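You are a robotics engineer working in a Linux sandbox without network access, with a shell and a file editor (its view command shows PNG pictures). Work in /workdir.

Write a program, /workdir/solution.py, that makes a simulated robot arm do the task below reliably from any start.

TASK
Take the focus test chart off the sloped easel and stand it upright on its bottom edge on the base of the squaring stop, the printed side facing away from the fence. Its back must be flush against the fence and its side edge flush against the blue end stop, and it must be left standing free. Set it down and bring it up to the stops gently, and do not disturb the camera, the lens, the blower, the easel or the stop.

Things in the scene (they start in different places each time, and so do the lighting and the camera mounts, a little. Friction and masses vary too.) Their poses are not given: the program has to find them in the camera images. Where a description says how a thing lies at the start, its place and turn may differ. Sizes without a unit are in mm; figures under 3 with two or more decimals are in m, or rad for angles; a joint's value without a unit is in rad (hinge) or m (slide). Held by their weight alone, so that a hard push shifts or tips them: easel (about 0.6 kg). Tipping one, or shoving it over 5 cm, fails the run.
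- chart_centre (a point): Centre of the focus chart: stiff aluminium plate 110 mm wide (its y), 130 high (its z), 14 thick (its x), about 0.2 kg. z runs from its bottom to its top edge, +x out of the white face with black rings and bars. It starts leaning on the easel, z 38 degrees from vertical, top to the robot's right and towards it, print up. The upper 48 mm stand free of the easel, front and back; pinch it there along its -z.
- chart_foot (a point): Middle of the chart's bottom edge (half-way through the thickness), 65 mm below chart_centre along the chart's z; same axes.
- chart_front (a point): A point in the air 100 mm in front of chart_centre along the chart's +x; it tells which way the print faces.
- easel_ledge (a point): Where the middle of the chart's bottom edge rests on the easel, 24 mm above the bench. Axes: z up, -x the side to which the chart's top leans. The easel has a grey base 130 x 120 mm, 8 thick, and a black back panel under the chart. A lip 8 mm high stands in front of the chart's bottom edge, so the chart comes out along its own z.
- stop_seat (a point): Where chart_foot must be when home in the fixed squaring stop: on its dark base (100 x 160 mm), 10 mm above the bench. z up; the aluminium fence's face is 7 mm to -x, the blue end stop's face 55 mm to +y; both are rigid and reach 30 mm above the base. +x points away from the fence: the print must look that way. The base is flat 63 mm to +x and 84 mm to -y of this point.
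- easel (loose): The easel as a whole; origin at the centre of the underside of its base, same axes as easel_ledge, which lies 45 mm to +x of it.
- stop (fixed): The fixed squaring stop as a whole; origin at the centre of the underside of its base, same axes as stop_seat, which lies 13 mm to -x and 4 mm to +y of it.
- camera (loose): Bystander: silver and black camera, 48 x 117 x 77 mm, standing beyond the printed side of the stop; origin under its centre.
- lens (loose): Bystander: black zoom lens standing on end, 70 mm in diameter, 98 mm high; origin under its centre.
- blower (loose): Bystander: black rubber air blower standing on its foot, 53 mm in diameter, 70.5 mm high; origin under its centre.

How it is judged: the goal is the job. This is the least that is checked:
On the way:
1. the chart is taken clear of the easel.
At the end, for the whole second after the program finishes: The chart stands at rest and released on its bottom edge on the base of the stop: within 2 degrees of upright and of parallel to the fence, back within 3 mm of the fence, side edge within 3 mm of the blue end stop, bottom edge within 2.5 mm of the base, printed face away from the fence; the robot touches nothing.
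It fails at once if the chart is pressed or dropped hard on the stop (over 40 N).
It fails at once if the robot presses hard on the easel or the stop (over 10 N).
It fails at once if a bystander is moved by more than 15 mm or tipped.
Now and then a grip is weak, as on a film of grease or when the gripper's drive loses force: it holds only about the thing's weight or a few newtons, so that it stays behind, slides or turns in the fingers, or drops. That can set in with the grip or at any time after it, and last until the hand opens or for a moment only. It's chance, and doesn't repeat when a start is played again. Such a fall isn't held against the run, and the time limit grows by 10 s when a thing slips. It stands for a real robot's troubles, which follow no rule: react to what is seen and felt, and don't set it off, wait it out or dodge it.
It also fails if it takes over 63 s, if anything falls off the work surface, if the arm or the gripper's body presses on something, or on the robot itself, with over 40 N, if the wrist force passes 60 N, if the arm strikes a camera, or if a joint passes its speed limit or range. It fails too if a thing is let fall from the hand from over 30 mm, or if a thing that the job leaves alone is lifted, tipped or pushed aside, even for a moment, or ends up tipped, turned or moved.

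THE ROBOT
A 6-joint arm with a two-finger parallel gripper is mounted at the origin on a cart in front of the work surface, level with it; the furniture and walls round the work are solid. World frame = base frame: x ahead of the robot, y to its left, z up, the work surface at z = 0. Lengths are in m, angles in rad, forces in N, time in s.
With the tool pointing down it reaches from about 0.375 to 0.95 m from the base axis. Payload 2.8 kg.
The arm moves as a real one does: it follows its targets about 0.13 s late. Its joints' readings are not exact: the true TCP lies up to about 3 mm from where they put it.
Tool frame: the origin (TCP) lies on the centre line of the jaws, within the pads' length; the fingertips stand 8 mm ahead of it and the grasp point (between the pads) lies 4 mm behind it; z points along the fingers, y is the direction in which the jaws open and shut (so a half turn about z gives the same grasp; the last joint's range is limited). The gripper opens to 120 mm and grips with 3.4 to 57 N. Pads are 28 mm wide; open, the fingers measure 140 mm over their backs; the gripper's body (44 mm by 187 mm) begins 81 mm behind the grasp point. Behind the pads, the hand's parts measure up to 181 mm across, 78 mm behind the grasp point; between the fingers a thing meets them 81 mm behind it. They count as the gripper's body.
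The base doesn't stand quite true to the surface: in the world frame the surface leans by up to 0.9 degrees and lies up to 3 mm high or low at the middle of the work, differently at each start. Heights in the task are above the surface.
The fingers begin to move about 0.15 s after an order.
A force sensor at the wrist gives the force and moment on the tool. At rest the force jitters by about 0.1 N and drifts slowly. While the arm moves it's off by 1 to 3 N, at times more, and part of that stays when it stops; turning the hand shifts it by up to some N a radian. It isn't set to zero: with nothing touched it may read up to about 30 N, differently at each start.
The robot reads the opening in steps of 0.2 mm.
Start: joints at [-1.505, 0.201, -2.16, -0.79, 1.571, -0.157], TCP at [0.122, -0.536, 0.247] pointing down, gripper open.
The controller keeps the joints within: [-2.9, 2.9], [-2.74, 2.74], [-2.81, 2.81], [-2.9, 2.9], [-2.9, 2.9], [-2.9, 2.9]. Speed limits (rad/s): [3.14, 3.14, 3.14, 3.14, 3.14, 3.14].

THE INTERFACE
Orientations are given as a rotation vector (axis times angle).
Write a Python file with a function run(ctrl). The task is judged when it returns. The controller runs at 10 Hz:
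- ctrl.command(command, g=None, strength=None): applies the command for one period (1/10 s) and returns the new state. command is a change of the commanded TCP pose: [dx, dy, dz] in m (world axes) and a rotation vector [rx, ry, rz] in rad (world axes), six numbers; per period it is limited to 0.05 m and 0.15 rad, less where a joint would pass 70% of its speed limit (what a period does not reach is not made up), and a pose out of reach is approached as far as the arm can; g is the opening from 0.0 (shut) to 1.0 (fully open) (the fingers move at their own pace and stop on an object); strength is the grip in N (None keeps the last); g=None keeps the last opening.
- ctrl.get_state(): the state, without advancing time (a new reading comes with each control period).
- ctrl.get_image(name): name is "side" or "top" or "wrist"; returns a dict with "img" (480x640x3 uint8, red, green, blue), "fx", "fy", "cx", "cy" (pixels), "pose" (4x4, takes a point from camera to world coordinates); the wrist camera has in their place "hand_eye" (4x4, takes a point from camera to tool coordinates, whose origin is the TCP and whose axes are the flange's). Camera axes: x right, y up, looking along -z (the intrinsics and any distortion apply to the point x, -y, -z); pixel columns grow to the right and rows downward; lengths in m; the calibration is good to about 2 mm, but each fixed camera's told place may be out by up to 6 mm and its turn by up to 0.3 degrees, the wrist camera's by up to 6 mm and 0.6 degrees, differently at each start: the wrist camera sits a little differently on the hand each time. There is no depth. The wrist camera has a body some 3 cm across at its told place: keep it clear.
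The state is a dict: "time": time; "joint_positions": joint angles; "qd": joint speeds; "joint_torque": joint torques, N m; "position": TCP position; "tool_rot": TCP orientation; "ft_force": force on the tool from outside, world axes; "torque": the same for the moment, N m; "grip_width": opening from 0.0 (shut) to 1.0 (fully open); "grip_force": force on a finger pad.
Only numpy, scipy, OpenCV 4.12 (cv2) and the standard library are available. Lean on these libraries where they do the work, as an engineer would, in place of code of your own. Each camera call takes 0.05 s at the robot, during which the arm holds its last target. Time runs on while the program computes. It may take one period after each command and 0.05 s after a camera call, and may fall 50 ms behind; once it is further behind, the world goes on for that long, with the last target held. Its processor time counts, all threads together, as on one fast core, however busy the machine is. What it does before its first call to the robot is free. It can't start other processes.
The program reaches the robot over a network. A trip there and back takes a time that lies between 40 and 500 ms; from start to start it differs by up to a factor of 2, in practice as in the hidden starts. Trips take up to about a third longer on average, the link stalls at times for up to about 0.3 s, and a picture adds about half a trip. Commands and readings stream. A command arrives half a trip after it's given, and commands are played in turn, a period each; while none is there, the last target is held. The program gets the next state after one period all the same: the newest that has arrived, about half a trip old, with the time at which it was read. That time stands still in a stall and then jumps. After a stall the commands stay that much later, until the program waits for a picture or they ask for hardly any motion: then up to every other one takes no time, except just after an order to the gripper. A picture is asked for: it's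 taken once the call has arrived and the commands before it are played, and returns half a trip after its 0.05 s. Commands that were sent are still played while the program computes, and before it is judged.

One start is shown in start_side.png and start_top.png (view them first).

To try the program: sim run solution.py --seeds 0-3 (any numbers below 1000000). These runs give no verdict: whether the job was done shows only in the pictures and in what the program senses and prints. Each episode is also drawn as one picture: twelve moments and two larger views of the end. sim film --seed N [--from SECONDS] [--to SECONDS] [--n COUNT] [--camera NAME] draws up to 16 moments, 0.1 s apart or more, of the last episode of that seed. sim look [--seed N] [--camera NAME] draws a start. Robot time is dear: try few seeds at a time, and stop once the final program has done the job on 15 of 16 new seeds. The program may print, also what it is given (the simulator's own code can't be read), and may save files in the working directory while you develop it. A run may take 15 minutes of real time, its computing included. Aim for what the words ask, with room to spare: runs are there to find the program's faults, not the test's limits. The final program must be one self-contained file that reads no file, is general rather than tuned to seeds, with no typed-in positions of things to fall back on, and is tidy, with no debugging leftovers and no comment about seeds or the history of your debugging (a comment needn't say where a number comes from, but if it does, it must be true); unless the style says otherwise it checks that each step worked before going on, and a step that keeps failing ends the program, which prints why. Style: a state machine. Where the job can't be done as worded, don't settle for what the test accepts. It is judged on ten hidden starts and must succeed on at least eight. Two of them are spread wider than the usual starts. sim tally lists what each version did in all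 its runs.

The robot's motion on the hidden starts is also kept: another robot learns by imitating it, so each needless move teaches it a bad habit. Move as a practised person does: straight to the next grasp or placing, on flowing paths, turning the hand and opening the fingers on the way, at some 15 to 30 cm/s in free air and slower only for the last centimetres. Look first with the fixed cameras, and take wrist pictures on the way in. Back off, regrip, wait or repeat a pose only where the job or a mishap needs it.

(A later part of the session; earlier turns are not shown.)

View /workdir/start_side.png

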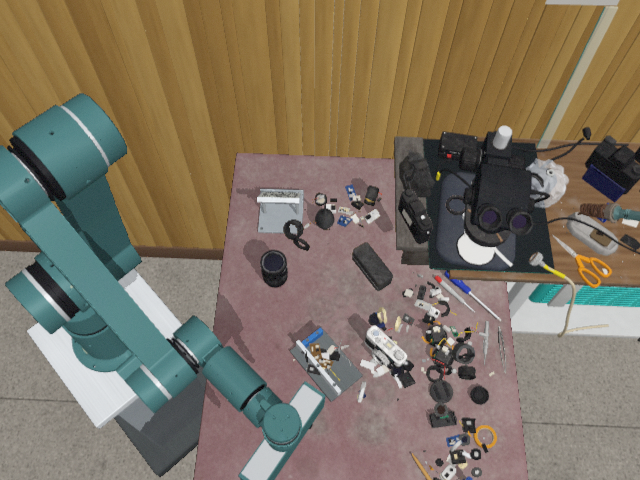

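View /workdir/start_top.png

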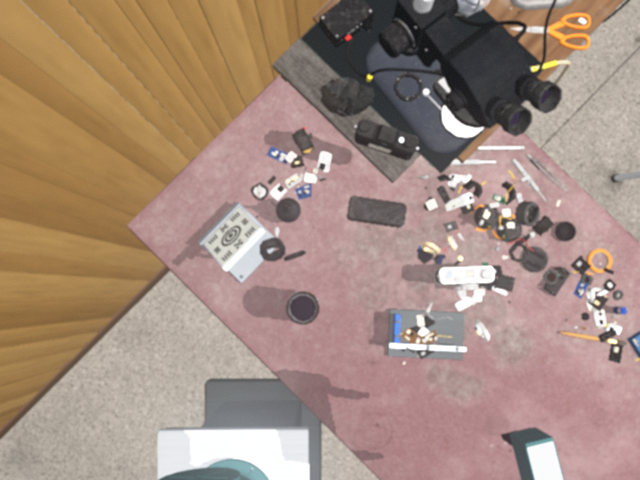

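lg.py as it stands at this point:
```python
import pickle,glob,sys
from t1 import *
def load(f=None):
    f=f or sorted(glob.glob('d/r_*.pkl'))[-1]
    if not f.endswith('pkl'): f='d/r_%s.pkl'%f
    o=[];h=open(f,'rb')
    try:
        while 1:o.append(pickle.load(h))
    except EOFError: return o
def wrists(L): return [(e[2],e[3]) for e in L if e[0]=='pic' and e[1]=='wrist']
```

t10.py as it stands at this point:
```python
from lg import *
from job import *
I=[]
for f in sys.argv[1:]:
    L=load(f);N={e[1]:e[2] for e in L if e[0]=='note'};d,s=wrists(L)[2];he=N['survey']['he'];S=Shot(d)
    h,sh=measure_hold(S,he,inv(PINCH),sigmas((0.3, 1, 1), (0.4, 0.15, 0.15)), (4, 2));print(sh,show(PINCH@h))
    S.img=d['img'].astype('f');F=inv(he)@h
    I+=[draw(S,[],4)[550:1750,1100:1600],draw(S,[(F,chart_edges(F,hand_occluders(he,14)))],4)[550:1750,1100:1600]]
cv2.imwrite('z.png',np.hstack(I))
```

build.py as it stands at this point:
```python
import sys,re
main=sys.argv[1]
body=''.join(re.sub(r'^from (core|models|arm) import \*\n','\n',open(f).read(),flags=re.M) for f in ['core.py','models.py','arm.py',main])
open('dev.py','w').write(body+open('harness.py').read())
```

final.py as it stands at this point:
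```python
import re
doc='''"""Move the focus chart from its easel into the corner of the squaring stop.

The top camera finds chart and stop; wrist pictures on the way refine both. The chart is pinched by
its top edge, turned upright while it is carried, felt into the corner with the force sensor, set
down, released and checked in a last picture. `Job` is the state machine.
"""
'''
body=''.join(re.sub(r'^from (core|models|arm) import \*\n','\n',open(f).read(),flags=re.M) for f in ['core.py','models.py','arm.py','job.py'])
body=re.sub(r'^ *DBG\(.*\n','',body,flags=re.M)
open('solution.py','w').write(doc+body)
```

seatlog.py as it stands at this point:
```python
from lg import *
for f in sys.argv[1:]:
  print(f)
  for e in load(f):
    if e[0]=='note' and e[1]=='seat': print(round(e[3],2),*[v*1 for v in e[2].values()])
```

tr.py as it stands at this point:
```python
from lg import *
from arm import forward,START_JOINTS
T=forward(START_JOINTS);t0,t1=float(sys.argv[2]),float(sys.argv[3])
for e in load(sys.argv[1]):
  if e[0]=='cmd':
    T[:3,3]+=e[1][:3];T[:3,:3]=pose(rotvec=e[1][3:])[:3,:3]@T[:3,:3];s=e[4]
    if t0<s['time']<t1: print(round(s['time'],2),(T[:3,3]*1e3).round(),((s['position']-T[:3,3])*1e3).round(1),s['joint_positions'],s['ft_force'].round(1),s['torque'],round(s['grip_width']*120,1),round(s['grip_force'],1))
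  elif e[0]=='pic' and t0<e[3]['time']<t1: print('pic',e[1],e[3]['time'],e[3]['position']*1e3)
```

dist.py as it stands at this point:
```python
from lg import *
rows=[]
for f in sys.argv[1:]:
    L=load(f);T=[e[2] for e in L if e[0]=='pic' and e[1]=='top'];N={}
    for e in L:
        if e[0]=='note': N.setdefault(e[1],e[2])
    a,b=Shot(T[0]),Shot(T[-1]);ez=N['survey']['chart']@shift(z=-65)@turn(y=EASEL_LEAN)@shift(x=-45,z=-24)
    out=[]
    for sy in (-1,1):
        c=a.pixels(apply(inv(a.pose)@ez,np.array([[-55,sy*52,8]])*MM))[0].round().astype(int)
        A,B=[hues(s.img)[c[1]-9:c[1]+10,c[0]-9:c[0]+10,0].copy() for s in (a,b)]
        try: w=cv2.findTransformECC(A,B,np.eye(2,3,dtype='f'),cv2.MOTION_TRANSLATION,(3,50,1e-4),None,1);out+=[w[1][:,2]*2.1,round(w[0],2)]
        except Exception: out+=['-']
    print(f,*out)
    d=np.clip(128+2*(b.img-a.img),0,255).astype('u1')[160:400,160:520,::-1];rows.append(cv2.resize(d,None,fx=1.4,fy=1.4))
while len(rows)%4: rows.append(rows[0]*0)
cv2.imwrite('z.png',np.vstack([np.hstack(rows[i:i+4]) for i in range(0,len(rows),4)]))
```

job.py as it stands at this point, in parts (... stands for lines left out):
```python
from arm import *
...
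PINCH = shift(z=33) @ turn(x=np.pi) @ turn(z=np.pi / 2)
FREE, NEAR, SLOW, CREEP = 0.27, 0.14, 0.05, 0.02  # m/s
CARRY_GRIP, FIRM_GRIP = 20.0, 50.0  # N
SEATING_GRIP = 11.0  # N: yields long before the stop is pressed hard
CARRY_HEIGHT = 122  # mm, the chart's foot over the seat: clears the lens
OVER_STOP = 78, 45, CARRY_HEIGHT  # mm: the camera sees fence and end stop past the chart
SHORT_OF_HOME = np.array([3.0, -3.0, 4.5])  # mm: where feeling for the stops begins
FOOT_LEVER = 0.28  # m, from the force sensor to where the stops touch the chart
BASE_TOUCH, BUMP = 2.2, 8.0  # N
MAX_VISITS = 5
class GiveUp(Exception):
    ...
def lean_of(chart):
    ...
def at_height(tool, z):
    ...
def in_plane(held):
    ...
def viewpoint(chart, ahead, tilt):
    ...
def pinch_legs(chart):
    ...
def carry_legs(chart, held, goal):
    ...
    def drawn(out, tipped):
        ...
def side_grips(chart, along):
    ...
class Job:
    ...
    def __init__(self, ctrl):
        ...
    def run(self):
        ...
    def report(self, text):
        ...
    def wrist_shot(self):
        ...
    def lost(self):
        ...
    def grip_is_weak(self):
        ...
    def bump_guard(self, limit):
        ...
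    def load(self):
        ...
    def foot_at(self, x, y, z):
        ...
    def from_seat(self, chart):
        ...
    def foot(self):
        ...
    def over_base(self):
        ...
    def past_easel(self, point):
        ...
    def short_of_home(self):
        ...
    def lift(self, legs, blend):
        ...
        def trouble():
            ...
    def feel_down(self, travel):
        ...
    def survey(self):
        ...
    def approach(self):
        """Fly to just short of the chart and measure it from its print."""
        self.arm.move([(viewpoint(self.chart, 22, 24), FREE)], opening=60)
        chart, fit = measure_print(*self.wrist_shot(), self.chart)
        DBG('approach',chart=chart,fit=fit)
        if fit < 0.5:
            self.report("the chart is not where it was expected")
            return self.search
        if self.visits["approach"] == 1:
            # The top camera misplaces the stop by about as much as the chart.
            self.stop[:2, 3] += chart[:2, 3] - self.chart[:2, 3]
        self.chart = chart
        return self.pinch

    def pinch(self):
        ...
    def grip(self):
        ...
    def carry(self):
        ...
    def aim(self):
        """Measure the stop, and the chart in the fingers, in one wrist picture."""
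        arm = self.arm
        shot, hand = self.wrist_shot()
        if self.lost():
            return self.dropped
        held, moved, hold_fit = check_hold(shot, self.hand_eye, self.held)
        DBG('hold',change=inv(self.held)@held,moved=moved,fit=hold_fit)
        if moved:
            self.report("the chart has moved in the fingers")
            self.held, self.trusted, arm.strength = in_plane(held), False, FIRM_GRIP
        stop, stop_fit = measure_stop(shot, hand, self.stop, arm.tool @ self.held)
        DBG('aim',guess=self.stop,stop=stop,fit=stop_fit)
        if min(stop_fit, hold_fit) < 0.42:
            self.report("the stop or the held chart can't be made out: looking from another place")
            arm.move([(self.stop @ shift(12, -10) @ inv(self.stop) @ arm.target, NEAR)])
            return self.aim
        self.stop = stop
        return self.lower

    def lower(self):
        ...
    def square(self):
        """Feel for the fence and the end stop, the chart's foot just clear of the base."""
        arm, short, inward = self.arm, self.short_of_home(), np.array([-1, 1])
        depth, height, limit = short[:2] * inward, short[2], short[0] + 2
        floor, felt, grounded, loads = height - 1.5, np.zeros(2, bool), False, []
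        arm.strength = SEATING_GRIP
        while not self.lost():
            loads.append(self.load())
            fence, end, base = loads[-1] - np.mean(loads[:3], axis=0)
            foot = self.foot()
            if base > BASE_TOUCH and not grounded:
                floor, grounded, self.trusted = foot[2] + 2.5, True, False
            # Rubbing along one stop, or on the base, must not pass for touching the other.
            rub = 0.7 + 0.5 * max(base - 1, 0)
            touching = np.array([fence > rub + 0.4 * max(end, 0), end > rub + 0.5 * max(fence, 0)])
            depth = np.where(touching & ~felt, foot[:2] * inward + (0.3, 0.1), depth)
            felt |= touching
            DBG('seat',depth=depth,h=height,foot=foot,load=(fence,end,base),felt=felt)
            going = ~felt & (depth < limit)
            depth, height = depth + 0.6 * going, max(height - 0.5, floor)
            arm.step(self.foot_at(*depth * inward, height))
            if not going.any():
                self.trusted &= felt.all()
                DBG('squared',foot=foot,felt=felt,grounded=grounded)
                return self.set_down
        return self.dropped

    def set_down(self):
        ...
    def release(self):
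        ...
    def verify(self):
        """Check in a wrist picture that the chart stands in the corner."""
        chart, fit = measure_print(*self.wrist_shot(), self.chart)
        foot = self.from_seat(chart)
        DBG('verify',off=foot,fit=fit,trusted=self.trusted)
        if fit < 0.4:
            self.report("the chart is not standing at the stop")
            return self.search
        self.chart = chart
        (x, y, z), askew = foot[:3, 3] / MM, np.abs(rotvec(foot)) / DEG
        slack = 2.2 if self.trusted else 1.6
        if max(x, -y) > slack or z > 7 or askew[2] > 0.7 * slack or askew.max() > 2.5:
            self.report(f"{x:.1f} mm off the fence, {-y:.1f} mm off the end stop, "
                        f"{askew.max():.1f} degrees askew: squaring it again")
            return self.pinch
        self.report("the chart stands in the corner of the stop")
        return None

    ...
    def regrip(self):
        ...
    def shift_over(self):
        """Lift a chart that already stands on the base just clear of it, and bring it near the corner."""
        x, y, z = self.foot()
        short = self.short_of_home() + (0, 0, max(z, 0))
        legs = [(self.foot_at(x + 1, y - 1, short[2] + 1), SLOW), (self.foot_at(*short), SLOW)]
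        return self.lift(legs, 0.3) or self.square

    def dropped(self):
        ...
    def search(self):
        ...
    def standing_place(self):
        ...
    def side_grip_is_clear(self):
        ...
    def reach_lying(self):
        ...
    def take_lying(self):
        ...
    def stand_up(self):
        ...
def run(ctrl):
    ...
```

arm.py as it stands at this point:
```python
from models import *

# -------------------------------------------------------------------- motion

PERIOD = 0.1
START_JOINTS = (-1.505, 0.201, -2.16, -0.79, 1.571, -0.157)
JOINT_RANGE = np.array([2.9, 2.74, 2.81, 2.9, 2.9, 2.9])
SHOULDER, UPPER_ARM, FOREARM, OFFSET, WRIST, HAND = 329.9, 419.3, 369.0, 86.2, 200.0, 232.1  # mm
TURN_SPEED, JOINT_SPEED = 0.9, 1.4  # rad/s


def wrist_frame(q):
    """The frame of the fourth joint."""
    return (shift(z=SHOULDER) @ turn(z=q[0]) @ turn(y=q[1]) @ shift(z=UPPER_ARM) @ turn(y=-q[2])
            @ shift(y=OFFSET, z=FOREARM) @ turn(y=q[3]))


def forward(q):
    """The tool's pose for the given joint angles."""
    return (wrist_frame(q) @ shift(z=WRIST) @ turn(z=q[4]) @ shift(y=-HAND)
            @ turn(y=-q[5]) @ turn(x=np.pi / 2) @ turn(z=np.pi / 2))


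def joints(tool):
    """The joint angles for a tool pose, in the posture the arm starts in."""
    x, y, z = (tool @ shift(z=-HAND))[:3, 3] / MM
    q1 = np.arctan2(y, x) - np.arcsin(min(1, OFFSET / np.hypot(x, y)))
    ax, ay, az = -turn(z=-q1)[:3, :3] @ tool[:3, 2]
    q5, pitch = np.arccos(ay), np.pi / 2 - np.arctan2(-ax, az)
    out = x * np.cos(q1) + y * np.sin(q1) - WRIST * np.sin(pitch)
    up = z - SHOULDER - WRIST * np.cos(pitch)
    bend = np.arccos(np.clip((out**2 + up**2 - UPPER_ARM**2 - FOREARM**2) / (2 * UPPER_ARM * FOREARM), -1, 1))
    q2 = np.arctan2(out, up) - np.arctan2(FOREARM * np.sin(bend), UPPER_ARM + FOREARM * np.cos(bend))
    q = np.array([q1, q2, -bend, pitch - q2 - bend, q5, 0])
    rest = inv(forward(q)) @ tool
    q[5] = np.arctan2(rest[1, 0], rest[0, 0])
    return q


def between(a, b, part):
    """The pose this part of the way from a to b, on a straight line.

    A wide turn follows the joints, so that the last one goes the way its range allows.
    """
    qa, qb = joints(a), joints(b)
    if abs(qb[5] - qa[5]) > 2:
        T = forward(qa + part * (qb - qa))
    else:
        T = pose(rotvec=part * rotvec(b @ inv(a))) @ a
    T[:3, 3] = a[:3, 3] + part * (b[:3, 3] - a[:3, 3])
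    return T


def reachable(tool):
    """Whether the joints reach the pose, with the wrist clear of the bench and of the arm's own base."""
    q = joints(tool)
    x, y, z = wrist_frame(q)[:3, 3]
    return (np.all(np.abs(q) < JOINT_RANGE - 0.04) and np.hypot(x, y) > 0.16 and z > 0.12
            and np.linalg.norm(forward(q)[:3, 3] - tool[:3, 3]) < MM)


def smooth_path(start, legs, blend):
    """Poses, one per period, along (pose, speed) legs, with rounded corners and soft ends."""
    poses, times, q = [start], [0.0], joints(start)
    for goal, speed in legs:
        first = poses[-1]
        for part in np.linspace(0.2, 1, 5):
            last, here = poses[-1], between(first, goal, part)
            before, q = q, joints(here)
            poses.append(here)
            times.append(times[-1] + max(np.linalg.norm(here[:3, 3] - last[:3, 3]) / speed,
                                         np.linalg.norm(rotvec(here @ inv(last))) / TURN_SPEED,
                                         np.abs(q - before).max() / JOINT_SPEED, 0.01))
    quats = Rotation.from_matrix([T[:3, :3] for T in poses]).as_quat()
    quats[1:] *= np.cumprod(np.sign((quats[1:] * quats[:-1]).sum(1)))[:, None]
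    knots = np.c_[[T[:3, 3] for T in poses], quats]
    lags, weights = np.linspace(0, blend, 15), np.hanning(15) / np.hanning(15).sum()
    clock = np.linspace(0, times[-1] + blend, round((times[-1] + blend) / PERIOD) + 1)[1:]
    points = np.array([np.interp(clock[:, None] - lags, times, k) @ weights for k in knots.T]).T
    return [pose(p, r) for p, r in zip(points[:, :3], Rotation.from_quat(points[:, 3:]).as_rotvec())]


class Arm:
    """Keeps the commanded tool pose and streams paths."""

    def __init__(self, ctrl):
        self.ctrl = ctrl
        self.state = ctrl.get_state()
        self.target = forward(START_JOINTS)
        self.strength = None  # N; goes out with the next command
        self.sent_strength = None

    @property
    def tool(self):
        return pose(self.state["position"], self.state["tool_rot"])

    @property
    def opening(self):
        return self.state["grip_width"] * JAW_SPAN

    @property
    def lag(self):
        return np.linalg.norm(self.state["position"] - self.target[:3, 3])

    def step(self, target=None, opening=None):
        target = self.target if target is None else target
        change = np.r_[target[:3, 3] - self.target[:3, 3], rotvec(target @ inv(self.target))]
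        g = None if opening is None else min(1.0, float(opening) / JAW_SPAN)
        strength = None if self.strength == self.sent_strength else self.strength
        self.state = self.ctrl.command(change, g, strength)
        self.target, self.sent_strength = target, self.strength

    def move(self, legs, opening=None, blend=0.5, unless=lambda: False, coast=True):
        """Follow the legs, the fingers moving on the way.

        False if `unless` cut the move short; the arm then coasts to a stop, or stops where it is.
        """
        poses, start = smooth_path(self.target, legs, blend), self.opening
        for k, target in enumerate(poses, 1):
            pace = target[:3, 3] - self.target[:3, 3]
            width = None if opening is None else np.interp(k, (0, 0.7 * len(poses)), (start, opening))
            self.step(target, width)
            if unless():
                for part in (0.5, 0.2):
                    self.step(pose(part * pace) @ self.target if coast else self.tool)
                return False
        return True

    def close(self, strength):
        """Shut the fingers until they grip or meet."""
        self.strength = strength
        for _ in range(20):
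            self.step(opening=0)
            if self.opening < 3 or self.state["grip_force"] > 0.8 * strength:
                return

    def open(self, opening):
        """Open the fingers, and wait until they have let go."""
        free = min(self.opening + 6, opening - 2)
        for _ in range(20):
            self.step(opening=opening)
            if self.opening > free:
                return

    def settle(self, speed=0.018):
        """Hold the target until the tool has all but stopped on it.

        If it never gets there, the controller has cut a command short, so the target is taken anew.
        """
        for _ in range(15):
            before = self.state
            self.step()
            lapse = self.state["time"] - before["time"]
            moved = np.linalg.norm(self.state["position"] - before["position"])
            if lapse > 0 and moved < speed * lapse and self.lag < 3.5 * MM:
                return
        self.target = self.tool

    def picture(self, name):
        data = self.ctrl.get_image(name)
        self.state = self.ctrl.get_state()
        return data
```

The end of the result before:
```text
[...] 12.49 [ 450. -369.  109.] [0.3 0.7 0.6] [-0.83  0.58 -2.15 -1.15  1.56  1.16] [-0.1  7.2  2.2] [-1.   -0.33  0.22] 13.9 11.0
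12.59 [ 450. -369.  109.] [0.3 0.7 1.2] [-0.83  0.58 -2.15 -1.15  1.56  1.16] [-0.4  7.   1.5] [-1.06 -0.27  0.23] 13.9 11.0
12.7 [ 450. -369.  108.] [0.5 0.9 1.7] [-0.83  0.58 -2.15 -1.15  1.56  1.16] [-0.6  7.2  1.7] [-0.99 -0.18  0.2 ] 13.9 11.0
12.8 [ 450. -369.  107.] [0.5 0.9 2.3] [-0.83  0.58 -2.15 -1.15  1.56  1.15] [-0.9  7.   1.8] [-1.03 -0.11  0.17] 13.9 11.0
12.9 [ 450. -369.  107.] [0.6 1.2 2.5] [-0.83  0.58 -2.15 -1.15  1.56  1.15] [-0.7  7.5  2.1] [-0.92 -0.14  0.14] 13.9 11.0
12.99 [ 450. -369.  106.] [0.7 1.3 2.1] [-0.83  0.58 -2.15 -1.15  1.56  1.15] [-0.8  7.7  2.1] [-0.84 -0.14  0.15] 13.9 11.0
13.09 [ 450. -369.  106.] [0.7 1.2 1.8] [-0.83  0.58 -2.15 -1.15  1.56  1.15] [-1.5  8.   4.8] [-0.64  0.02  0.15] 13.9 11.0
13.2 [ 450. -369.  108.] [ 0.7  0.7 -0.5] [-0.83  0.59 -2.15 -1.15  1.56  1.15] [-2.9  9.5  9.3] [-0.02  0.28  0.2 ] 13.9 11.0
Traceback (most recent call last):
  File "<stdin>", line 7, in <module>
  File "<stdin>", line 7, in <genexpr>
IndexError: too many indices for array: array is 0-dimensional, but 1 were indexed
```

```bash
cd /workdir && python3 - <<'E'
from lg import *
import glob,os
for f in sorted(glob.glob('d/r_*.pkl'),key=os.path.getmtime):
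    L=load(f[4:-4]);S=[e[2] for e in L if e[0]=='note' and e[1]=='seat']
    V=[e[2] for e in L if e[0]=='note' and e[1]=='verify']
    try: print(f[4:-4],' '.join('%.1f:%.1f(%.1f)'%(s['foot'][1],s['load'][1],s['load'][0]) for s in S[4:16]), (V[0]['off'][:3,3]*1e3).round(1) if V else '')
    except Exception: pass
E
python3 sheet.py 21904514338 21904326302 21904776088; cat sheet.py
```

View /workdir/z.png

```text
19998047430  
20832202997  
21076781014 -3.5:0.1(-0.0) -2.2:0.0(-0.1) -1.1:0.1(-0.0) -0.8:1.4(1.4) -0.7:2.5(2.3) [-0.6  0.2 -2.3]
21076824496 -2.0:-0.1(0.0) -1.3:-0.0(0.1) -0.8:0.4(0.2) -0.8:1.5(0.4) -0.7:2.4(1.8) [-0.5  0.6 -2.6]
21076784043 -3.2:-0.1(0.0) -2.3:-0.1(-0.0) -1.6:0.4(0.2) -1.1:1.8(1.7) [-0.3  0.3 -1.6]
21076911840 -3.5:0.0(0.0) -2.5:-0.0(0.0) -1.4:-0.0(0.0) -0.5:0.3(1.0) -0.4:1.8(2.3) -0.3:2.9(2.8) [-0.4  0.4 -1.5]
21101169948 -3.3:-0.1(0.1) -2.1:0.0(0.0) -1.1:0.2(0.4) -0.5:0.8(1.6) -0.4:2.0(2.7) -0.3:2.9(2.8) [-0.1  0.2 -0.3]
21099357872 -3.5:-0.1(0.0) -2.5:-0.1(0.0) -1.3:0.1(0.6) -0.5:0.6(1.7) -0.4:1.9(2.7) -0.3:2.8(2.8) [-0.4 -0.1 -1.7]
21100331393 -2.4:0.0(0.0) -1.5:0.0(0.1) -0.8:0.0(0.1) -0.1:0.0(0.0) 0.2:0.7(1.5) 0.3:1.7(2.8) 0.3:2.6(3.1) [-0.6  0.7 -2.1]
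21103376565 -2.8:-0.0(0.0) -1.7:-0.0(-0.0) -0.8:0.1(0.8) -0.2:0.4(1.8) 0.5:0.7(2.4) 0.5:1.7(2.3) 0.6:2.7(2.5) [ 0.2  0.4 -1.9]
21240090172 -2.0:0.0(-0.0) -1.4:0.0(-0.0) -1.0:-0.0(0.0) -0.8:0.9(1.3) -0.7:1.9(2.7) -0.7:2.3(3.4) -0.6:2.6(3.4) [-0.5 -0.5 -1.9]
21372223895  
21372254146  
21372292198 -3.8:0.0(-0.4) -3.8:0.1(-0.4) -3.8:0.1(-0.3) -4.0:0.0(-0.4) -4.1:-0.0(-0.5) -3.9:0.5(0.1) -2.7:0.2(0.3) -2.0:0.3(0.3) -1.0:0.1(1.7) -1.2:0.3(0.5) -0.3:0.4(0.5) 0.8:0.6(0.7) [ 0.9 -3.1  1.7]
21372335525  
21719969962  
21719960794  
21720082362  [60.3 66.6 -6. ]
21904776088 -2.8:-0.1(0.1) -1.8:-0.1(0.0) -0.9:0.1(0.8) -0.3:0.6(2.0) -0.3:1.5(2.6) -0.2:2.5(2.4) [ 0.4  0.2 -0.2]
21904514338 -2.0:0.1(0.1) -1.1:-0.0(0.0) -0.5:0.2(0.1) 0.1:0.3(0.1) 0.8:0.4(1.0) 1.5:0.5(1.9) 2.1:0.5(2.2) 2.3:0.6(2.3) 3.0:0.5(2.4) 3.3:0.5(2.4) 4.2:0.6(2.4) [-0.7 -1.3 -1.5]
21904326302 -2.3:-0.1(0.0) -1.5:-0.0(0.1) -1.0:0.3(0.1) -0.4:0.3(0.7) 0.2:0.3(1.4) 0.8:0.4(2.1) 1.4:0.4(2.3) 2.2:0.4(2.3) 2.8:0.4(2.3) 3.4:0.5(2.2) 3.8:0.8(2.2) -1.2:0.0(0.0) [ 0.2 -1.9 -0.2]
from lg import *
rows=[]
for f in sys.argv[1:]:
    W=wrists(load(f));I=[cv2.resize(d['img'][90:430,200:440,::-1],None,fx=1.6,fy=1.6,interpolation=cv2.INTER_CUBIC) for d,s in W[1:6]]
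    I+=[I[0]*0]*(5-len(I));rows.append(np.hstack(I))
im=np.vstack(rows);cv2.imwrite('z.png',im[:,:np.nonzero(im.any((0,2)))[0].max()])
```

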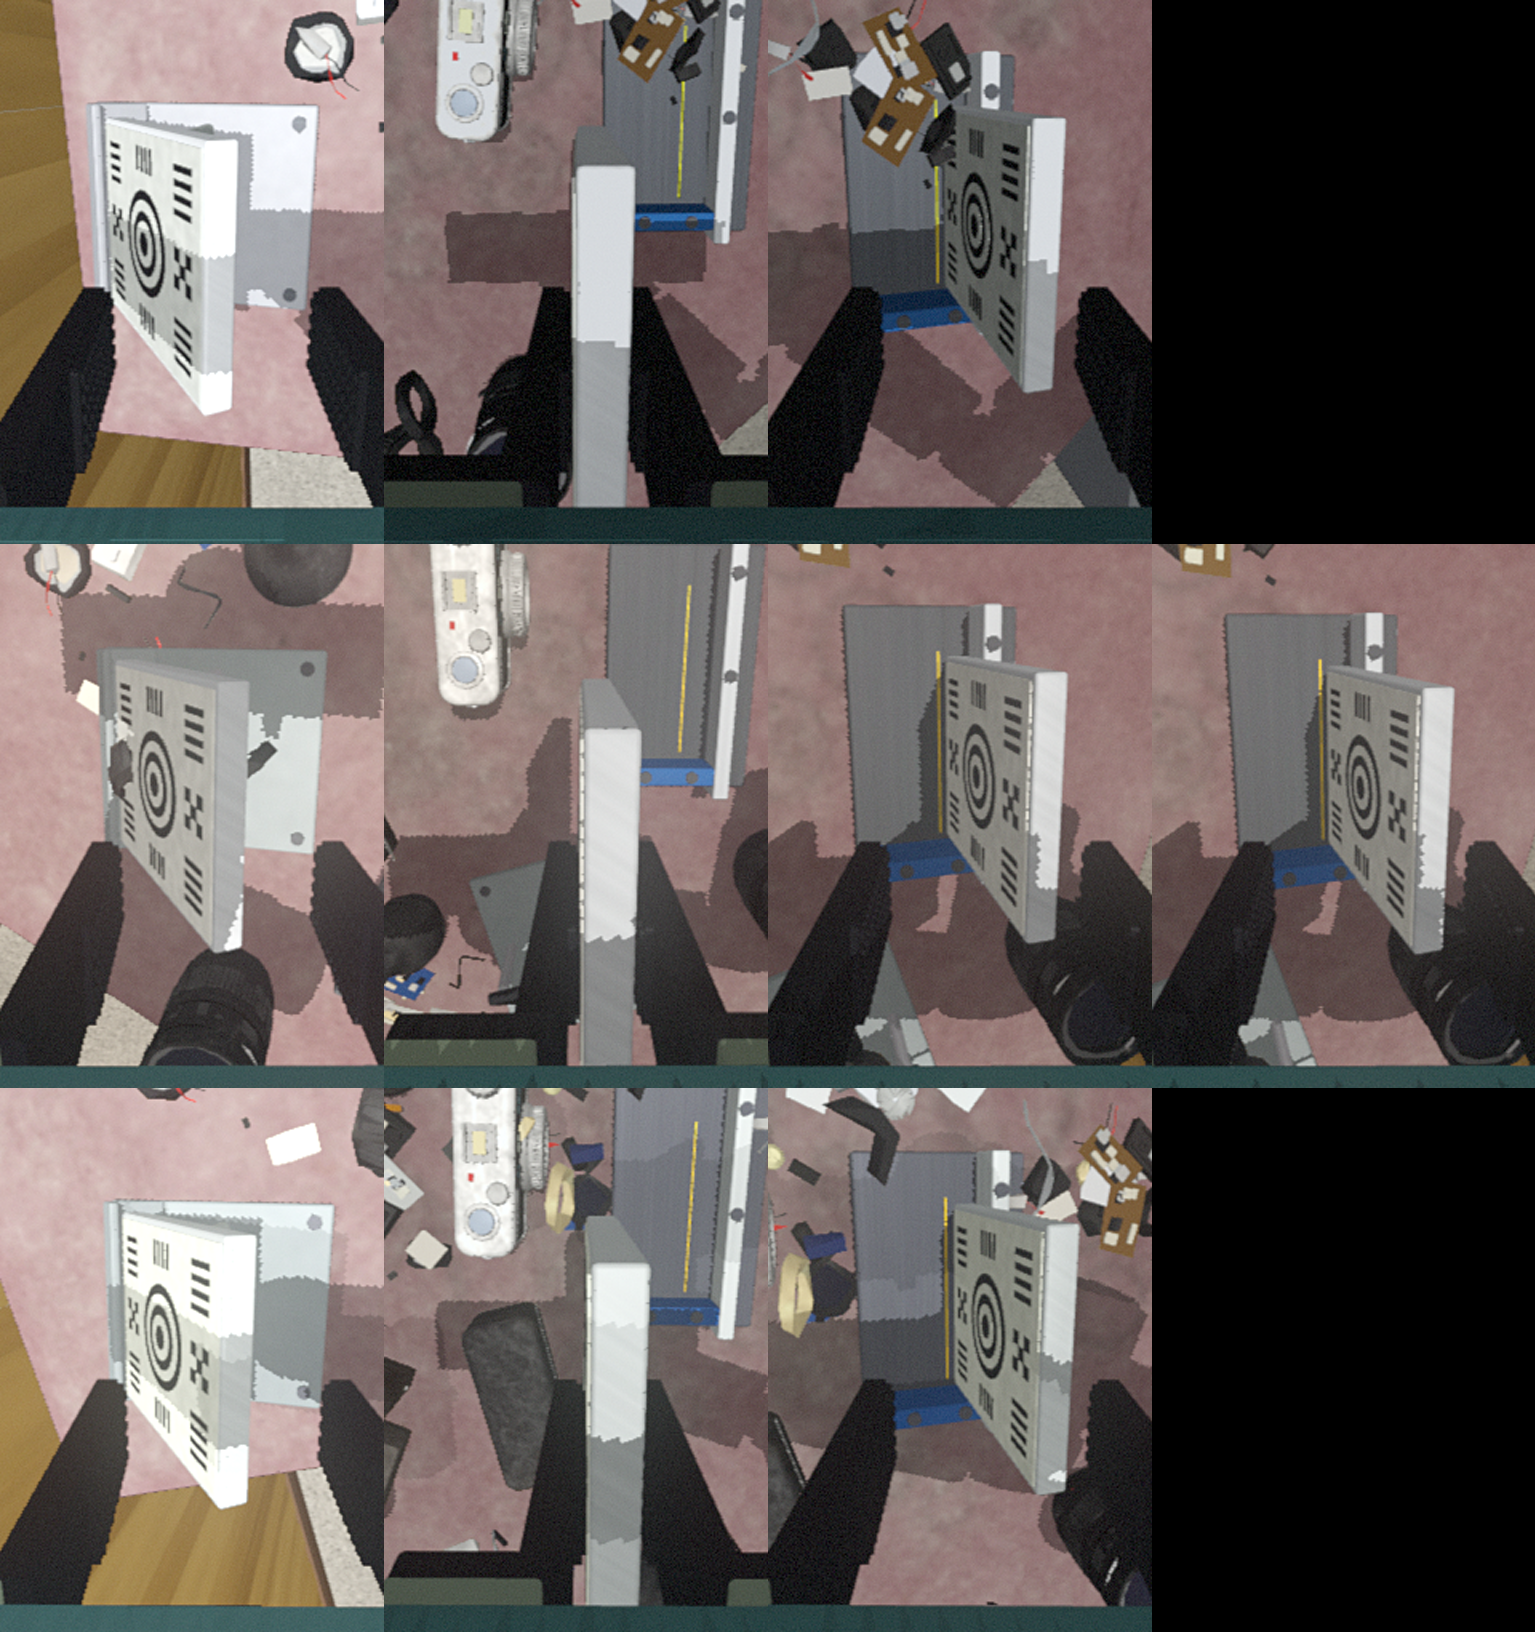

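```bash
cd /workdir && cat > t10.py <<'E'
from lg import *
from job import *
I=[]
for f in sys.argv[1:]:
    L=load(f);last=None
    for e in L:
        if e[0]=='pic' and e[1]=='wrist': last=e
        if e[0]=='note':
            if e[1]=='survey': he=e[2]['he']
            if e[1]=='aim': stop=e[2]['stop']
            if e[1]=='verify' and e[2]['fit']>.4:
                d,s=last[2:4];S=Shot(d,toolof(s)@he);hand=hand_occluders(he,s['grip_width']*120)
                c=stop@e[2]['off']@shift(z=65);t=time.process_time()
                st,fit=measure_stop(S,hand,stop,c)
                print(f,show(e[2]['off']),'| new',show(inv(st)@c@shift(z=-65)),round(fit,2),round(time.process_time()-t,2))
                V=inv(S.pose)
                if f=='21904326302': I.append(draw(S,[(V@c,np.vstack([PRINT_EDGES,chart_edges(V@c,hand)])),(V@st,solid_edges(STOP,V@st,hand+[(V@c,CHART)]))],4)[500:1700,850:1700])
if I: cv2.imwrite('z.png',np.hstack(I))
E
OMP_NUM_THREADS=1 python3 t10.py 21076781014 21076824496 21076784043 21076911840 21101169948 21099357872 21100331393 21103376565 21240090172 21372292198 21904776088 21904514338 21904326302
```

View /workdir/z.png

```text
21076781014 [-0.57  0.19 -2.32 -0.35  0.24  0.5 ] | new [-0.57 -0.9   0.03 -0.43  0.49  0.02] 0.88 0.08
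21076824496 [-0.46  0.61 -2.55 -0.23  0.34  0.96] | new [-0.22 -0.63  0.48 -0.36  0.65  0.52] 0.83 0.07
21076784043 [-0.27  0.35 -1.61 -0.25 -0.07  0.08] | new [-0.86  0.82 -1.55 -0.42  0.08  0.4 ] 0.83 0.05
21076911840 [-0.45  0.41 -1.45 -0.26  0.22  0.24] | new [-0.85 -0.7   0.33 -0.12  0.24  0.16] 0.77 0.06
21101169948 [-0.11  0.22 -0.26 -0.22  0.42  0.09] | new [-0.91  0.22 -0.9  -0.12  0.55  0.1 ] 0.89 0.05
21099357872 [-0.38 -0.05 -1.66 -0.22 -0.06  0.21] | new [-0.71  0.04 -1.48 -0.35  0.05  0.23] 0.78 0.05
21100331393 [-0.61  0.68 -2.13 -0.16  0.05 -0.29] | new [-0.62  0.38 -1.48 -0.22  0.15 -0.11] 0.84 0.05
21103376565 [ 0.19  0.41 -1.94 -0.09 -0.94 -0.13] | new [-0.33 -0.4  -1.28 -0.26 -0.44 -0.45] 0.82 0.06
21240090172 [-0.52 -0.46 -1.86 -0.25  0.01  0.24] | new [-0.77  0.07 -1.26 -0.44  0.12  0.53] 0.83 0.05
21372292198 [ 0.88 -3.05  1.75 -0.31  0.67  0.06] | new [-0.62 -2.33 -1.36 -0.24  0.96 -0.05] 0.89 0.04
21372292198 [ 0.77 -0.46  1.75 -0.22  0.49 -0.08] | new [-0.72  0.33 -0.95  0.03  0.72  0.06] 0.83 0.05
21904776088 [ 0.36  0.15 -0.19 -0.06 -0.2   0.12] | new [-0.67  0.07 -1.51 -0.4   0.03  0.27] 0.81 0.06
21904514338 [-0.65 -1.26 -1.47 -0.34  0.03  0.02] | new [-0.79 -0.64 -1.26 -0.38  0.1   0.01] 0.75 0.05
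21904326302 [ 0.25 -1.92 -0.17 -0.23 -0.17  0.25] | new [-0.26 -1.25 -0.62  0.04 -0.02 -0.05] 0.83 0.08
21904326302 [ 0.93  0.1  -0.22 -0.16 -1.66  0.24] | new [ 0.13  0.33 -1.01 -0.05 -1.54  0.25] 0.82 0.05
```

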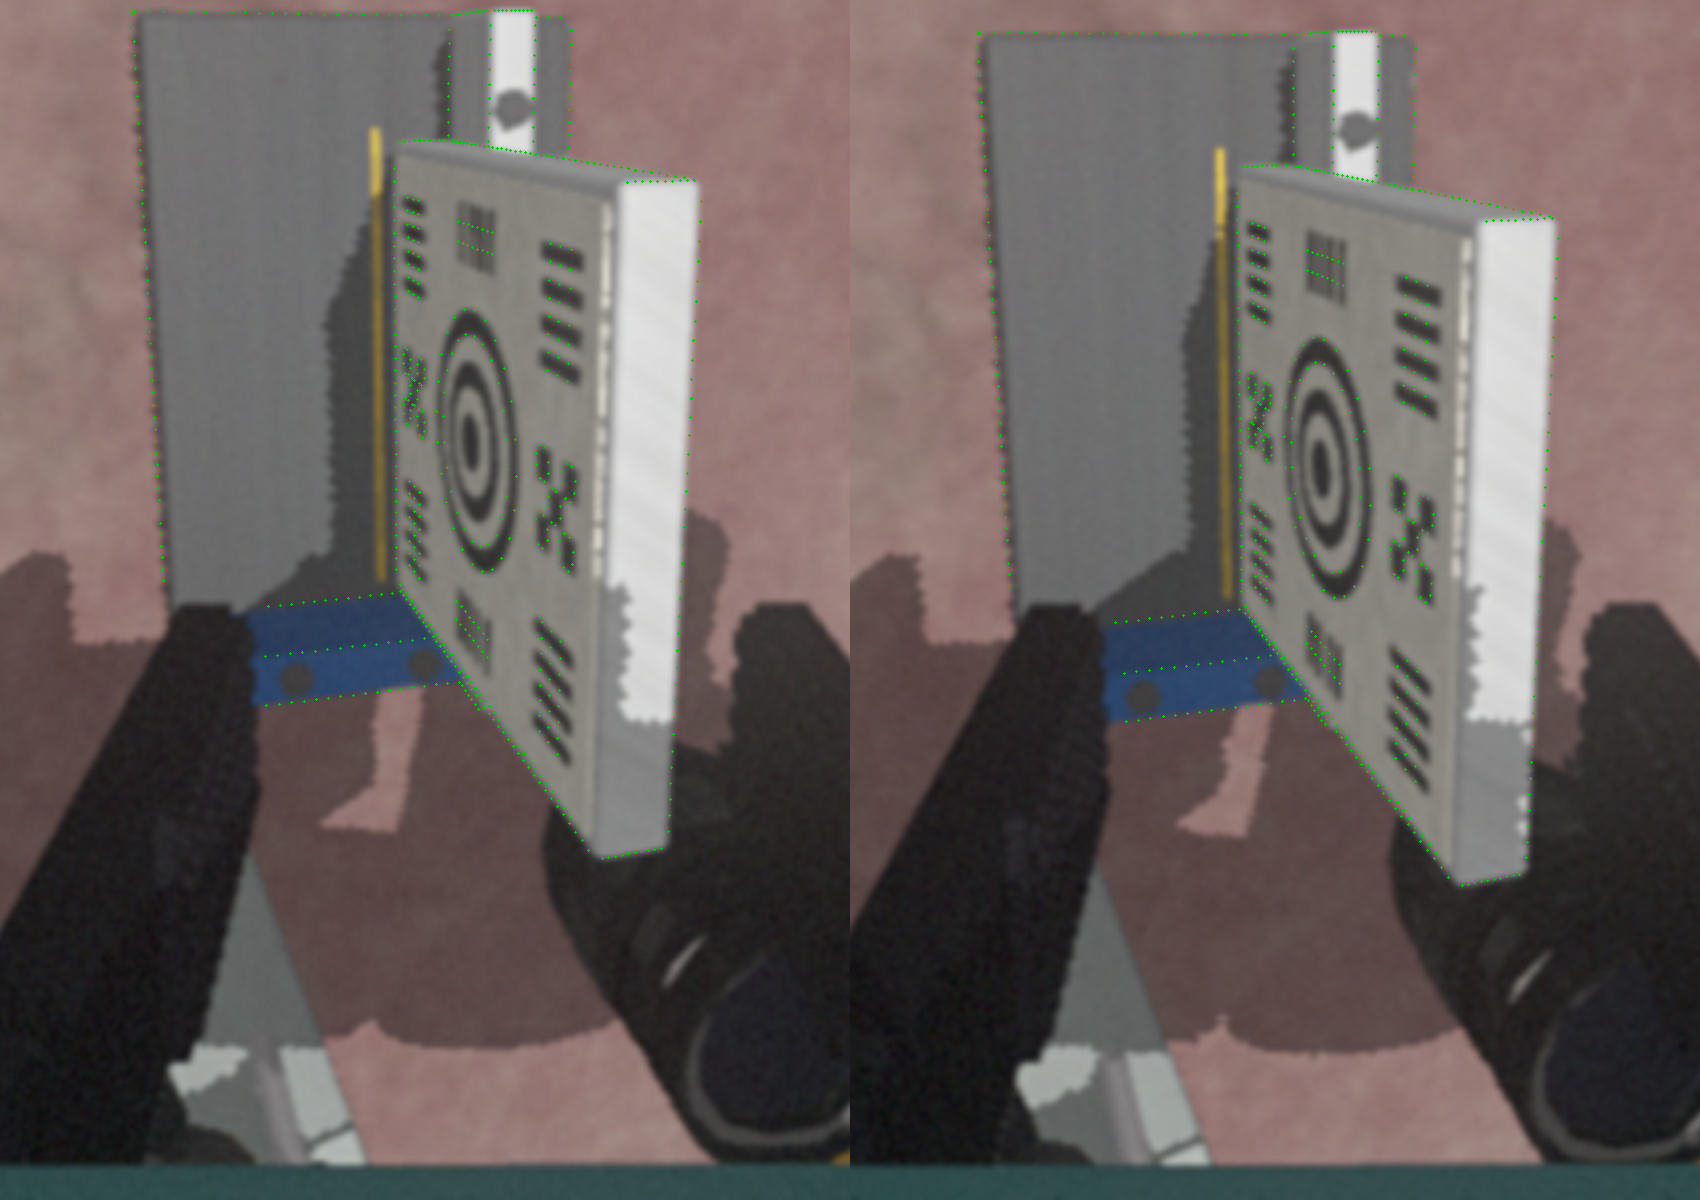

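```bash
cd /workdir && python3 - <<'E'
s=open('job.py').read()
def rep(a,b):
    global s
    assert s.count(a)==1,a
    s=s.replace(a,b)
rep('''        depth, height, limit = short[:2] * inward, short[2], short[0] + 2
        floor, felt, grounded, loads = height - 1.5, np.zeros(2, bool), False, []
''','''        depth, height, floor = short[:2] * inward, short[2], short[2] - 1.5
        # A weak grip lets the chart turn at a stop unfelt, so the hand goes only this far (mm) past home.
        limit = 2.0 if self.trusted else 6.0
        felt, going, grounded, loads = np.zeros(2, bool), np.ones(2, bool), False, []
''')
rep('''            depth = np.where(touching & ~felt, foot[:2] * inward + (0.3, 0.1), depth)
            felt |= touching
''','''            reached = foot[:2] * inward
            arrived = going & (touching | (reached > limit) | (depth > limit + 4))
            depth = np.where(arrived, reached + (0.3, 0.1), depth)
            felt, going = felt | touching, going & ~arrived
''')
rep('''            going = ~felt & (depth < limit)
''','')
rep('''        chart, fit = measure_print(*self.wrist_shot(), self.chart)
        foot = self.from_seat(chart)
        DBG('verify',off=foot,fit=fit,trusted=self.trusted)
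        if fit < 0.4:
            self.report("the chart is not standing at the stop")
            return self.search
        self.chart = chart
''','''        shot, hand = self.wrist_shot()
        chart, fit = measure_print(shot, hand, self.chart)
        if fit < 0.4:
            self.report("the chart is not standing at the stop")
            return self.search
        stop, stop_fit = measure_stop(shot, hand, self.stop, chart)
        if stop_fit > 0.6:
            self.stop[:3, 3] = (self.stop[:3, 3] + stop[:3, 3]) / 2
        self.chart, foot = chart, self.from_seat(chart)
        DBG('verify',off=foot,fit=fit,stop_fit=stop_fit,trusted=self.trusted)
''')
rep('''        slack = 2.2 if self.trusted else 1.6
        if max(x, -y) > slack or z > 7 or askew[2] > 0.7 * slack or askew.max() > 2.5:
            self.report(f"{x:.1f} mm off the fence, {-y:.1f} mm off the end stop, "
                        f"{askew.max():.1f} degrees askew: squaring it again")
            return self.pinch
        self.report("the chart stands in the corner of the stop")
''','''        measured = f"{x:.1f} mm off the fence, {-y:.1f} mm off the end stop, {askew.max():.1f} degrees askew"
        if max(x, -y) > (2.0 if self.trusted else 1.6) or z > 5 or askew.max() > 1.5:
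            self.report(f"{measured}: squaring it again")
            return self.pinch
        self.report(f"the chart stands in the corner: {measured}")
''')
rep('''        legs = [(self.foot_at(x + 1, y - 1, short[2] + 1), SLOW), (self.foot_at(*short), SLOW)]
        return self.lift(legs, 0.3) or self.square
''','''        legs = [(self.foot_at(x + 2, y - 1, short[2] + 1), CREEP), (self.foot_at(*short), SLOW)]
        slipped = self.lift(legs, 0.3)
        if not slipped:
            self.arm.settle(speed=0.008, lag=1.5 * MM)
        return slipped or self.square
''')
open('job.py','w').write(s)
s=open('arm.py').read()
rep("def settle(self, speed=0.018):","def settle(self, speed=0.018, lag=3.5 * MM):")
rep("self.lag < 3.5 * MM","self.lag < lag")
open('arm.py','w').write(s)
E
python3 build.py job.py; python3 final.py; sim run dev.py --seeds 14-17
```

```text
seed 14: ran (15.95 s, 0.57 s of it while the program computed)
  peaks (forces smoothed over 0.04 s; joint_speed as a share of its limit): {'wrist_N': 7.79, 'joint_speed': 0.44}
  printed:
    LOG /workdir/d/r_22085868583.pkl
      0.5 survey chart=[ 525.87 -103.89   75.22   74.    -38.     -0.  ] stop=[ 346.78 -229.65   10.    -32.      0.      0.  ] fits=[0.94 0.69 0.93] he=[  76.7    -6.99 -153.32   90.04    0.14  164.25]
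      3.5 approach chart=[ 527.65 -107.21   73.16   73.56  -38.     -0.22] fit=0.84
      5.0 pinch err=[ 1.    0.53 -1.42 -0.06  0.15 -0.08]
      5.5 pinched o=13.91 f=19.98 F=[ 2.92  2.96 -0.28]
      9.6 hold change=[-0.  0.  0.  0.  0.  0.] moved=0 fit=0.62
      9.6 aim guess=[ 348.56 -232.97   10.    -32.      0.      0.  ] stop=[ 351.79 -233.38    7.53  -32.47   -0.76   -0.34] fit=0.95
     11.9 squared foot=[-0.13 -1.69  3.95] felt=[1 1] grounded=0
     12.4 down foot=[-0.86 -2.05  1.83]
     14.5 verify off=[-0.33 -0.57 -1.19 -0.25  0.27  0.26] fit=0.91 stop_fit=0.84 trusted=1
     14.4 s  the chart stands in the corner: -0.3 mm off the fence, 0.6 mm off the end stop, 0.3 degrees askew
seed 15: ran (16.62 s, 0.4 s of it while the program computed)
  peaks (forces smoothed over 0.04 s; joint_speed as a share of its limit): {'wrist_N': 5.23, 'joint_speed': 0.45}
  printed:
    LOG /workdir/d/r_22089645709.pkl
      0.5 survey chart=[664.    -3.21  75.22  79.   -38.     0.  ] stop=[ 349.72 -403.16   10.    -27.      0.      0.  ] fits=[0.93 0.86 0.84] he=[  71.79   -0.24 -151.37   89.98    0.13  164.88]
      4.1 approach chart=[664.04  -3.89  73.5   78.73 -38.87   0.24] fit=0.92
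      5.7 pinch err=[ 0.6   0.55 -1.34 -0.    0.12 -0.03]
      6.2 pinched o=13.91 f=19.99 F=[-2.29 -0.95  3.52]
     10.0 hold change=[-0.  0.  0. -0.  0. -0.] moved=0 fit=0.96
     10.0 aim guess=[ 349.76 -403.83   10.    -27.      0.      0.  ] stop=[ 353.54 -402.16    3.94  -27.73   -0.04    0.11] fit=0.91
     12.5 squared foot=[-0.59 -0.41  3.53] felt=[1 1] grounded=0
     13.0 down foot=[-0.6   1.75  2.51]
     15.1 verify off=[-0.54 -0.26 -1.61 -0.32  0.81  0.53] fit=0.82 stop_fit=0.82 trusted=1
     15.1 s  the chart stands in the corner: -0.5 mm off the fence, 0.3 mm off the end stop, 0.8 degrees askew
seed 16: ran (15.06 s, 0.39 s of it while the program computed)
  peaks (forces smoothed over 0.04 s; joint_speed as a share of its limit): {'wrist_N': 7.79, 'joint_speed': 0.43}
  printed:
    LOG /workdir/d/r_22090029748.pkl
      0.5 survey chart=[579.05  40.25  75.22  55.   -38.     0.  ] stop=[ 323.67 -314.14   10.    -11.      0.      0.  ] fits=[0.94 0.85 0.89] he=[  76.63   -4.24 -151.29   89.87   -0.14  164.49]
      4.1 approach chart=[582.05  49.11  73.05  54.59 -37.61   0.61] fit=0.86
      5.4 pinch err=[ 0.7   0.5  -1.19  0.03  0.1  -0.04]
      5.9 pinched o=13.91 f=19.97 F=[ 4.07 -0.31  3.45]
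      9.1 hold change=[ 0. -0.  0.  0.  0.  0.] moved=0 fit=0.94
      9.1 aim guess=[ 326.67 -305.28   10.    -11.      0.      0.  ] stop=[ 327.98 -303.25    5.18  -10.7     0.57   -0.2 ] fit=0.8
     11.4 squared foot=[ 1.03 -1.9   5.91] felt=[1 1] grounded=1
     11.6 down foot=[ 0.48 -1.38  7.42]
     13.5 verify off=[ 1.15 -1.5   2.45 -0.32  0.15 -0.07] fit=0.91 stop_fit=0.76 trusted=0
     13.4 s  the chart stands in the corner: 1.2 mm off the fence, 1.5 mm off the end stop, 0.3 degrees askew
seed 17: ran (15.31 s, 0.36 s of it while the program computed)
  peaks (forces smoothed over 0.04 s; joint_speed as a share of its limit): {'wrist_N': 5.8, 'joint_speed': 0.44}
  printed:
    LOG /workdir/d/r_22089416575.pkl
      0.5 survey chart=[576.54  79.93  75.22  50.   -38.     0.  ] stop=[ 383.96 -327.01   10.    -14.      0.      0.  ] fits=[0.92 0.85 0.89] he=[  70.17   -4.12 -150.58   89.68   -0.29  164.42]
      4.0 approach chart=[581.23  80.64  77.15  48.87 -38.67   0.73] fit=0.87
      5.3 pinch err=[ 0.65  0.13 -0.9   0.    0.1  -0.02]
      5.8 pinched o=13.91 f=19.99 F=[ 6.18  0.55 -1.16]
      8.9 hold change=[ 0.  0.  0.  0.  0. -0.] moved=0 fit=0.99
      8.9 aim guess=[ 388.64 -326.31   10.    -14.      0.      0.  ] stop=[ 391.81 -327.91    7.78  -13.76   -0.13   -0.2 ] fit=0.86
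     11.1 squared foot=[-0.03 -1.24  3.8 ] felt=[1 1] grounded=0
     11.9 down foot=[-0.18 -0.33 -0.1 ]
     13.9 verify off=[-0.06 -0.27 -1.03 -0.29  0.15  0.86] fit=0.89 stop_fit=0.46 trusted=1
     13.8 s  the chart stands in the corner: -0.1 mm off the fence, 0.3 mm off the end stop, 0.9 degrees askew
seed 14 drawn, picture: /workdir/pics/film_46_14.png
seed 15 drawn, picture: /workdir/pics/film_46_15.png
seed 16 drawn, picture: /workdir/pics/film_46_16.png
seed 17 drawn, picture: /workdir/pics/film_46_17.png
4 run
```

```bash
cd /workdir && python3 seatlog.py 22090029748 22089645709 22085868583; python3 tr.py 22090029748 10.2 12.3 | cut -c1-48,85-;  OMP_NUM_THREADS=1 python3 t10.py 22090029748 22089416575 22089645709; python3 dist.py 22085868583 22089645709 22090029748 22089416575 21904514338 21904776088
```

```text
22090029748
10.57 [-3. -3.] 5.0 [ 3.64 -4.91  7.39] [0. 0. 0.] [0 0]
10.67 [-2.4 -2.4] 4.5 [ 3.03 -4.31  5.75] [-0.07 -0.05  0.18] [0 0]
10.77 [-1.8 -1.8] 4.0 [ 2.95 -4.17  5.48] [0.08 0.05 0.17] [0 0]
10.87 [-1.2 -1.2] 3.5 [ 2.6  -3.88  5.29] [0.18 0.12 1.74] [0 0]
10.97 [-0.6 -0.6] 3.5 [ 2.53 -3.88  5.29] [0.32 0.28 4.5 ] [0 0]
11.07 [0. 0.] 7.7944602792101 [ 2.39 -3.77  5.27] [0.73 0.62 6.64] [0 0]
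11.17 [0.6 0.6] 7.7944602792101 [ 2.09 -3.15  5.23] [2.12 1.31 8.24] [0 0]
11.27 [-0.73 -1.8 ] 7.7944602792101 [ 1.03 -1.9   5.91] [ 4.42  2.96 -1.35] [1 1]
22089645709
11.49 [-3. -3.] 5.0 [ 2.64 -5.72  7.46] [0. 0. 0.] [0 0]
11.6 [-2.4 -2.4] 4.5 [ 2.28 -5.52  5.83] [0.01 0.02 0.25] [0 0]
11.7 [-1.8 -1.8] 4.0 [ 2.25 -5.49  5.56] [0.04 0.03 0.41] [0 0]
11.8 [-1.2 -1.2] 3.5 [ 1.67 -4.66  4.96] [-0.07  0.18 -0.08] [0 0]
11.9 [-0.6 -0.6] 3.5 [ 1.13 -3.22  4.27] [0.   0.02 0.28] [0 0]
11.99 [0. 0.] 3.5 [ 0.76 -1.95  3.79] [ 0.05 -0.04  0.07] [0 0]
12.1 [0.6 0.6] 3.5 [ 0.17 -1.36  3.6 ] [ 0.2   0.8  -0.02] [0 0]
12.2 [ 1.2  -1.23] 3.5 [-0.2  -1.33  3.62] [0.77 2.06 0.53] [0 1]
12.3 [ 1.8  -1.23] 3.5 [-0.35 -1.16  3.72] [1.62 2.93 1.35] [0 1]
12.4 [ 0.89 -1.23] 3.5 [-0.59 -0.41  3.53] [2.37 3.22 1.66] [1 1]
22085868583
11.03 [-3. -3.] 5.0 [ 5.25 -6.69  7.98] [0. 0. 0.] [0 0]
11.13 [-2.4 -2.4] 4.5 [ 4.1  -5.4   6.14] [ 0.01 -0.08  0.29] [0 0]
11.23 [-1.8 -1.8] 4.0 [ 3.8  -4.42  5.71] [ 0.1  -0.03 -0.17] [0 0]
11.33 [-1.2 -1.2] 3.5 [ 2.84 -3.49  5.05] [0.05 0.35 0.26] [0 0]
11.43 [-0.6  -3.24] 3.5 [ 2.21 -3.34  4.57] [0.31 1.74 0.4 ] [0 1]
11.53 [ 0.   -3.24] 3.5 [ 1.34 -2.66  4.03] [0.41 1.93 0.57] [0 1]
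11.63 [ 0.6  -3.24] 3.5 [ 0.45 -2.31  3.77] [0.43 1.82 0.25] [0 1]
11.73 [ 1.2  -3.24] 3.5 [-0.06 -2.14  3.79] [0.89 1.84 0.6 ] [0 1]
11.83 [ 0.43 -3.24] 3.5 [-0.13 -1.69  3.95] [ 1.88  1.64 -0.29] [1 1]
10.27 [ 332. -307.  113.] [ 2.8 -4.8 14.9] [-0.9.6 -0.5  0.8] [ 0.06 -0.04 -0.05] 13.9 20.0
10.37 [ 332. -307.  110.] [ 1.9 -4.  10.1] [-0.9.6 -0.4  0.9] [ 0.05 -0.04 -0.04] 13.9 20.0
10.47 [ 331. -307.  109.] [ 1.4 -3.4  6. ] [-0.9.7 -0.8  1.2] [ 0.04 -0.08 -0.06] 13.9 20.0
10.57 [ 331. -307.  108.] [ 0.4 -2.   2.4] [-0.9.3 -0.9  1.2] [ 0.05 -0.05 -0.04] 13.9 20.0
10.67 [ 331. -306.  108.] [ 0.3 -2.   1.2] [-0.9.5 -0.9  1.6] [ 0.09 -0.02 -0.07] 13.9 10.9
10.77 [ 330. -305.  107.] [ 0.7 -2.4  1.5] [-0.9.8 -1.1  1.6] [ 0.05 -0.06 -0.05] 13.9 11.0
10.87 [ 330. -304.  107.] [ 0.8 -2.7  1.8] [-0.9.5 -1.   3.2] [ 0.02 -0.09 -0.05] 13.9 11.0
10.97 [ 330. -304.  107.] [ 1.1 -3.2  1.8] [-0.9.6 -1.5  6. ] [-0.03 -0.12 -0.06] 13.9 11.0
11.07 [ 329. -303.  111.] [ 1.3 -3.7 -2.5] [-0.9.9 -2.6  8.1] [-0.15 -0.21 -0.05] 13.9 11.0
11.17 [ 329. -302.  111.] [ 1.6 -3.7 -2.6] [-0.9.1 -3.1  9.7] [-0.41 -0.56  0.01] 13.9 11.0
11.27 [ 328. -302.  111.] [ 1.3 -3.2 -1.9] [-0.9.7 -4.   0.1] [-0.98 -1.1  -0.06] 14.1 11.1
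11.37 [ 329. -305.  111.] [-0.3  0.6 -0.6] [-0.9.5 -5.3 -0.5] [-1.33 -1.41 -0.11] 14.3 11.0
11.47 [ 329. -305.  111.] [-0.4  0.8  0.3] [-0.9.7 -5.4  0.9] [-1.31 -1.41 -0.09] 14.3 11.0
11.57 [ 329. -305.  110.] [-0.5  0.7  0.8] [-0.9.9 -6.2  3.2] [-1.4  -1.45 -0.12] 14.3 11.0
11.67 [ 329. -305.  111.] [-0.5  0.7 -0.2] [-0.9.6 -6.1  3.1] [-1.41 -1.48 -0.11] 14.3 11.1
11.77 [ 329. -305.  111.] [-0.5  0.7 -0.2] [-0.9.6 -6.2  2.7] [-1.43 -1.47 -0.1 ] 14.3 11.1
11.87 [ 329. -305.  111.] [-0.5  0.7 -0.2] [-0.9.  -6.2  3.1] [-1.42 -1.46 -0.12] 14.3 11.1
11.97 [ 329. -305.  111.] [-3.   3.9 -2.9] [-0.97 1.3 1.2] [ 0.2   0.   -0.05] 22.3 0.0
12.07 [ 329. -305.  111.] [-2.3  2.9 -2.6] [-0.9.7 -0.6  4.2] [ 0.01 -0.08 -0.04] 47.6 0.0
12.17 [ 329. -305.  115.] [-2.2  2.7 -6.7] [-0.9.6 -0.4  3.3] [ 0.04 -0.09 -0.06] 58.6 0.0
12.27 [ 329. -305.  126.] [ -1.6   1.9 -15.8] [-[ 2.7 -0.2  3. ] [ 0.06 -0.06 -0.04] 59.7 0.0
22090029748 [ 1.15 -1.5   2.45 -0.32  0.15 -0.07] | new [-1.47  0.65 -4.56 -0.22  0.39 -0.05] 0.76 0.1
22089416575 [-0.06 -0.27 -1.03 -0.29  0.15  0.86] | new [-1.49  0.05  0.92 -2.21  0.05  1.01] 0.46 0.14
22089645709 [-0.54 -0.26 -1.61 -0.32  0.81  0.53] | new [-0.93 -0.07 -1.41 -0.31  0.78  0.31] 0.82 0.05
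22085868583 [1.4  1.05] 0.99 [-0.44 -0.17] 1.0
22089645709 [0.39 0.3 ] 1.0 [-0.04  0.03] 1.0
22090029748 [0.05 0.12] 1.0 [-0.11  0.15] 1.0
22089416575 [0.04 0.16] 1.0 [ 0.17 -0.36] 1.0
21904514338 [ 0.03 -0.01] 1.0 [-0.02  0.03] 1.0
21904776088 [0.22 1.25] 1.0 [0.48 0.96] 0.98
```

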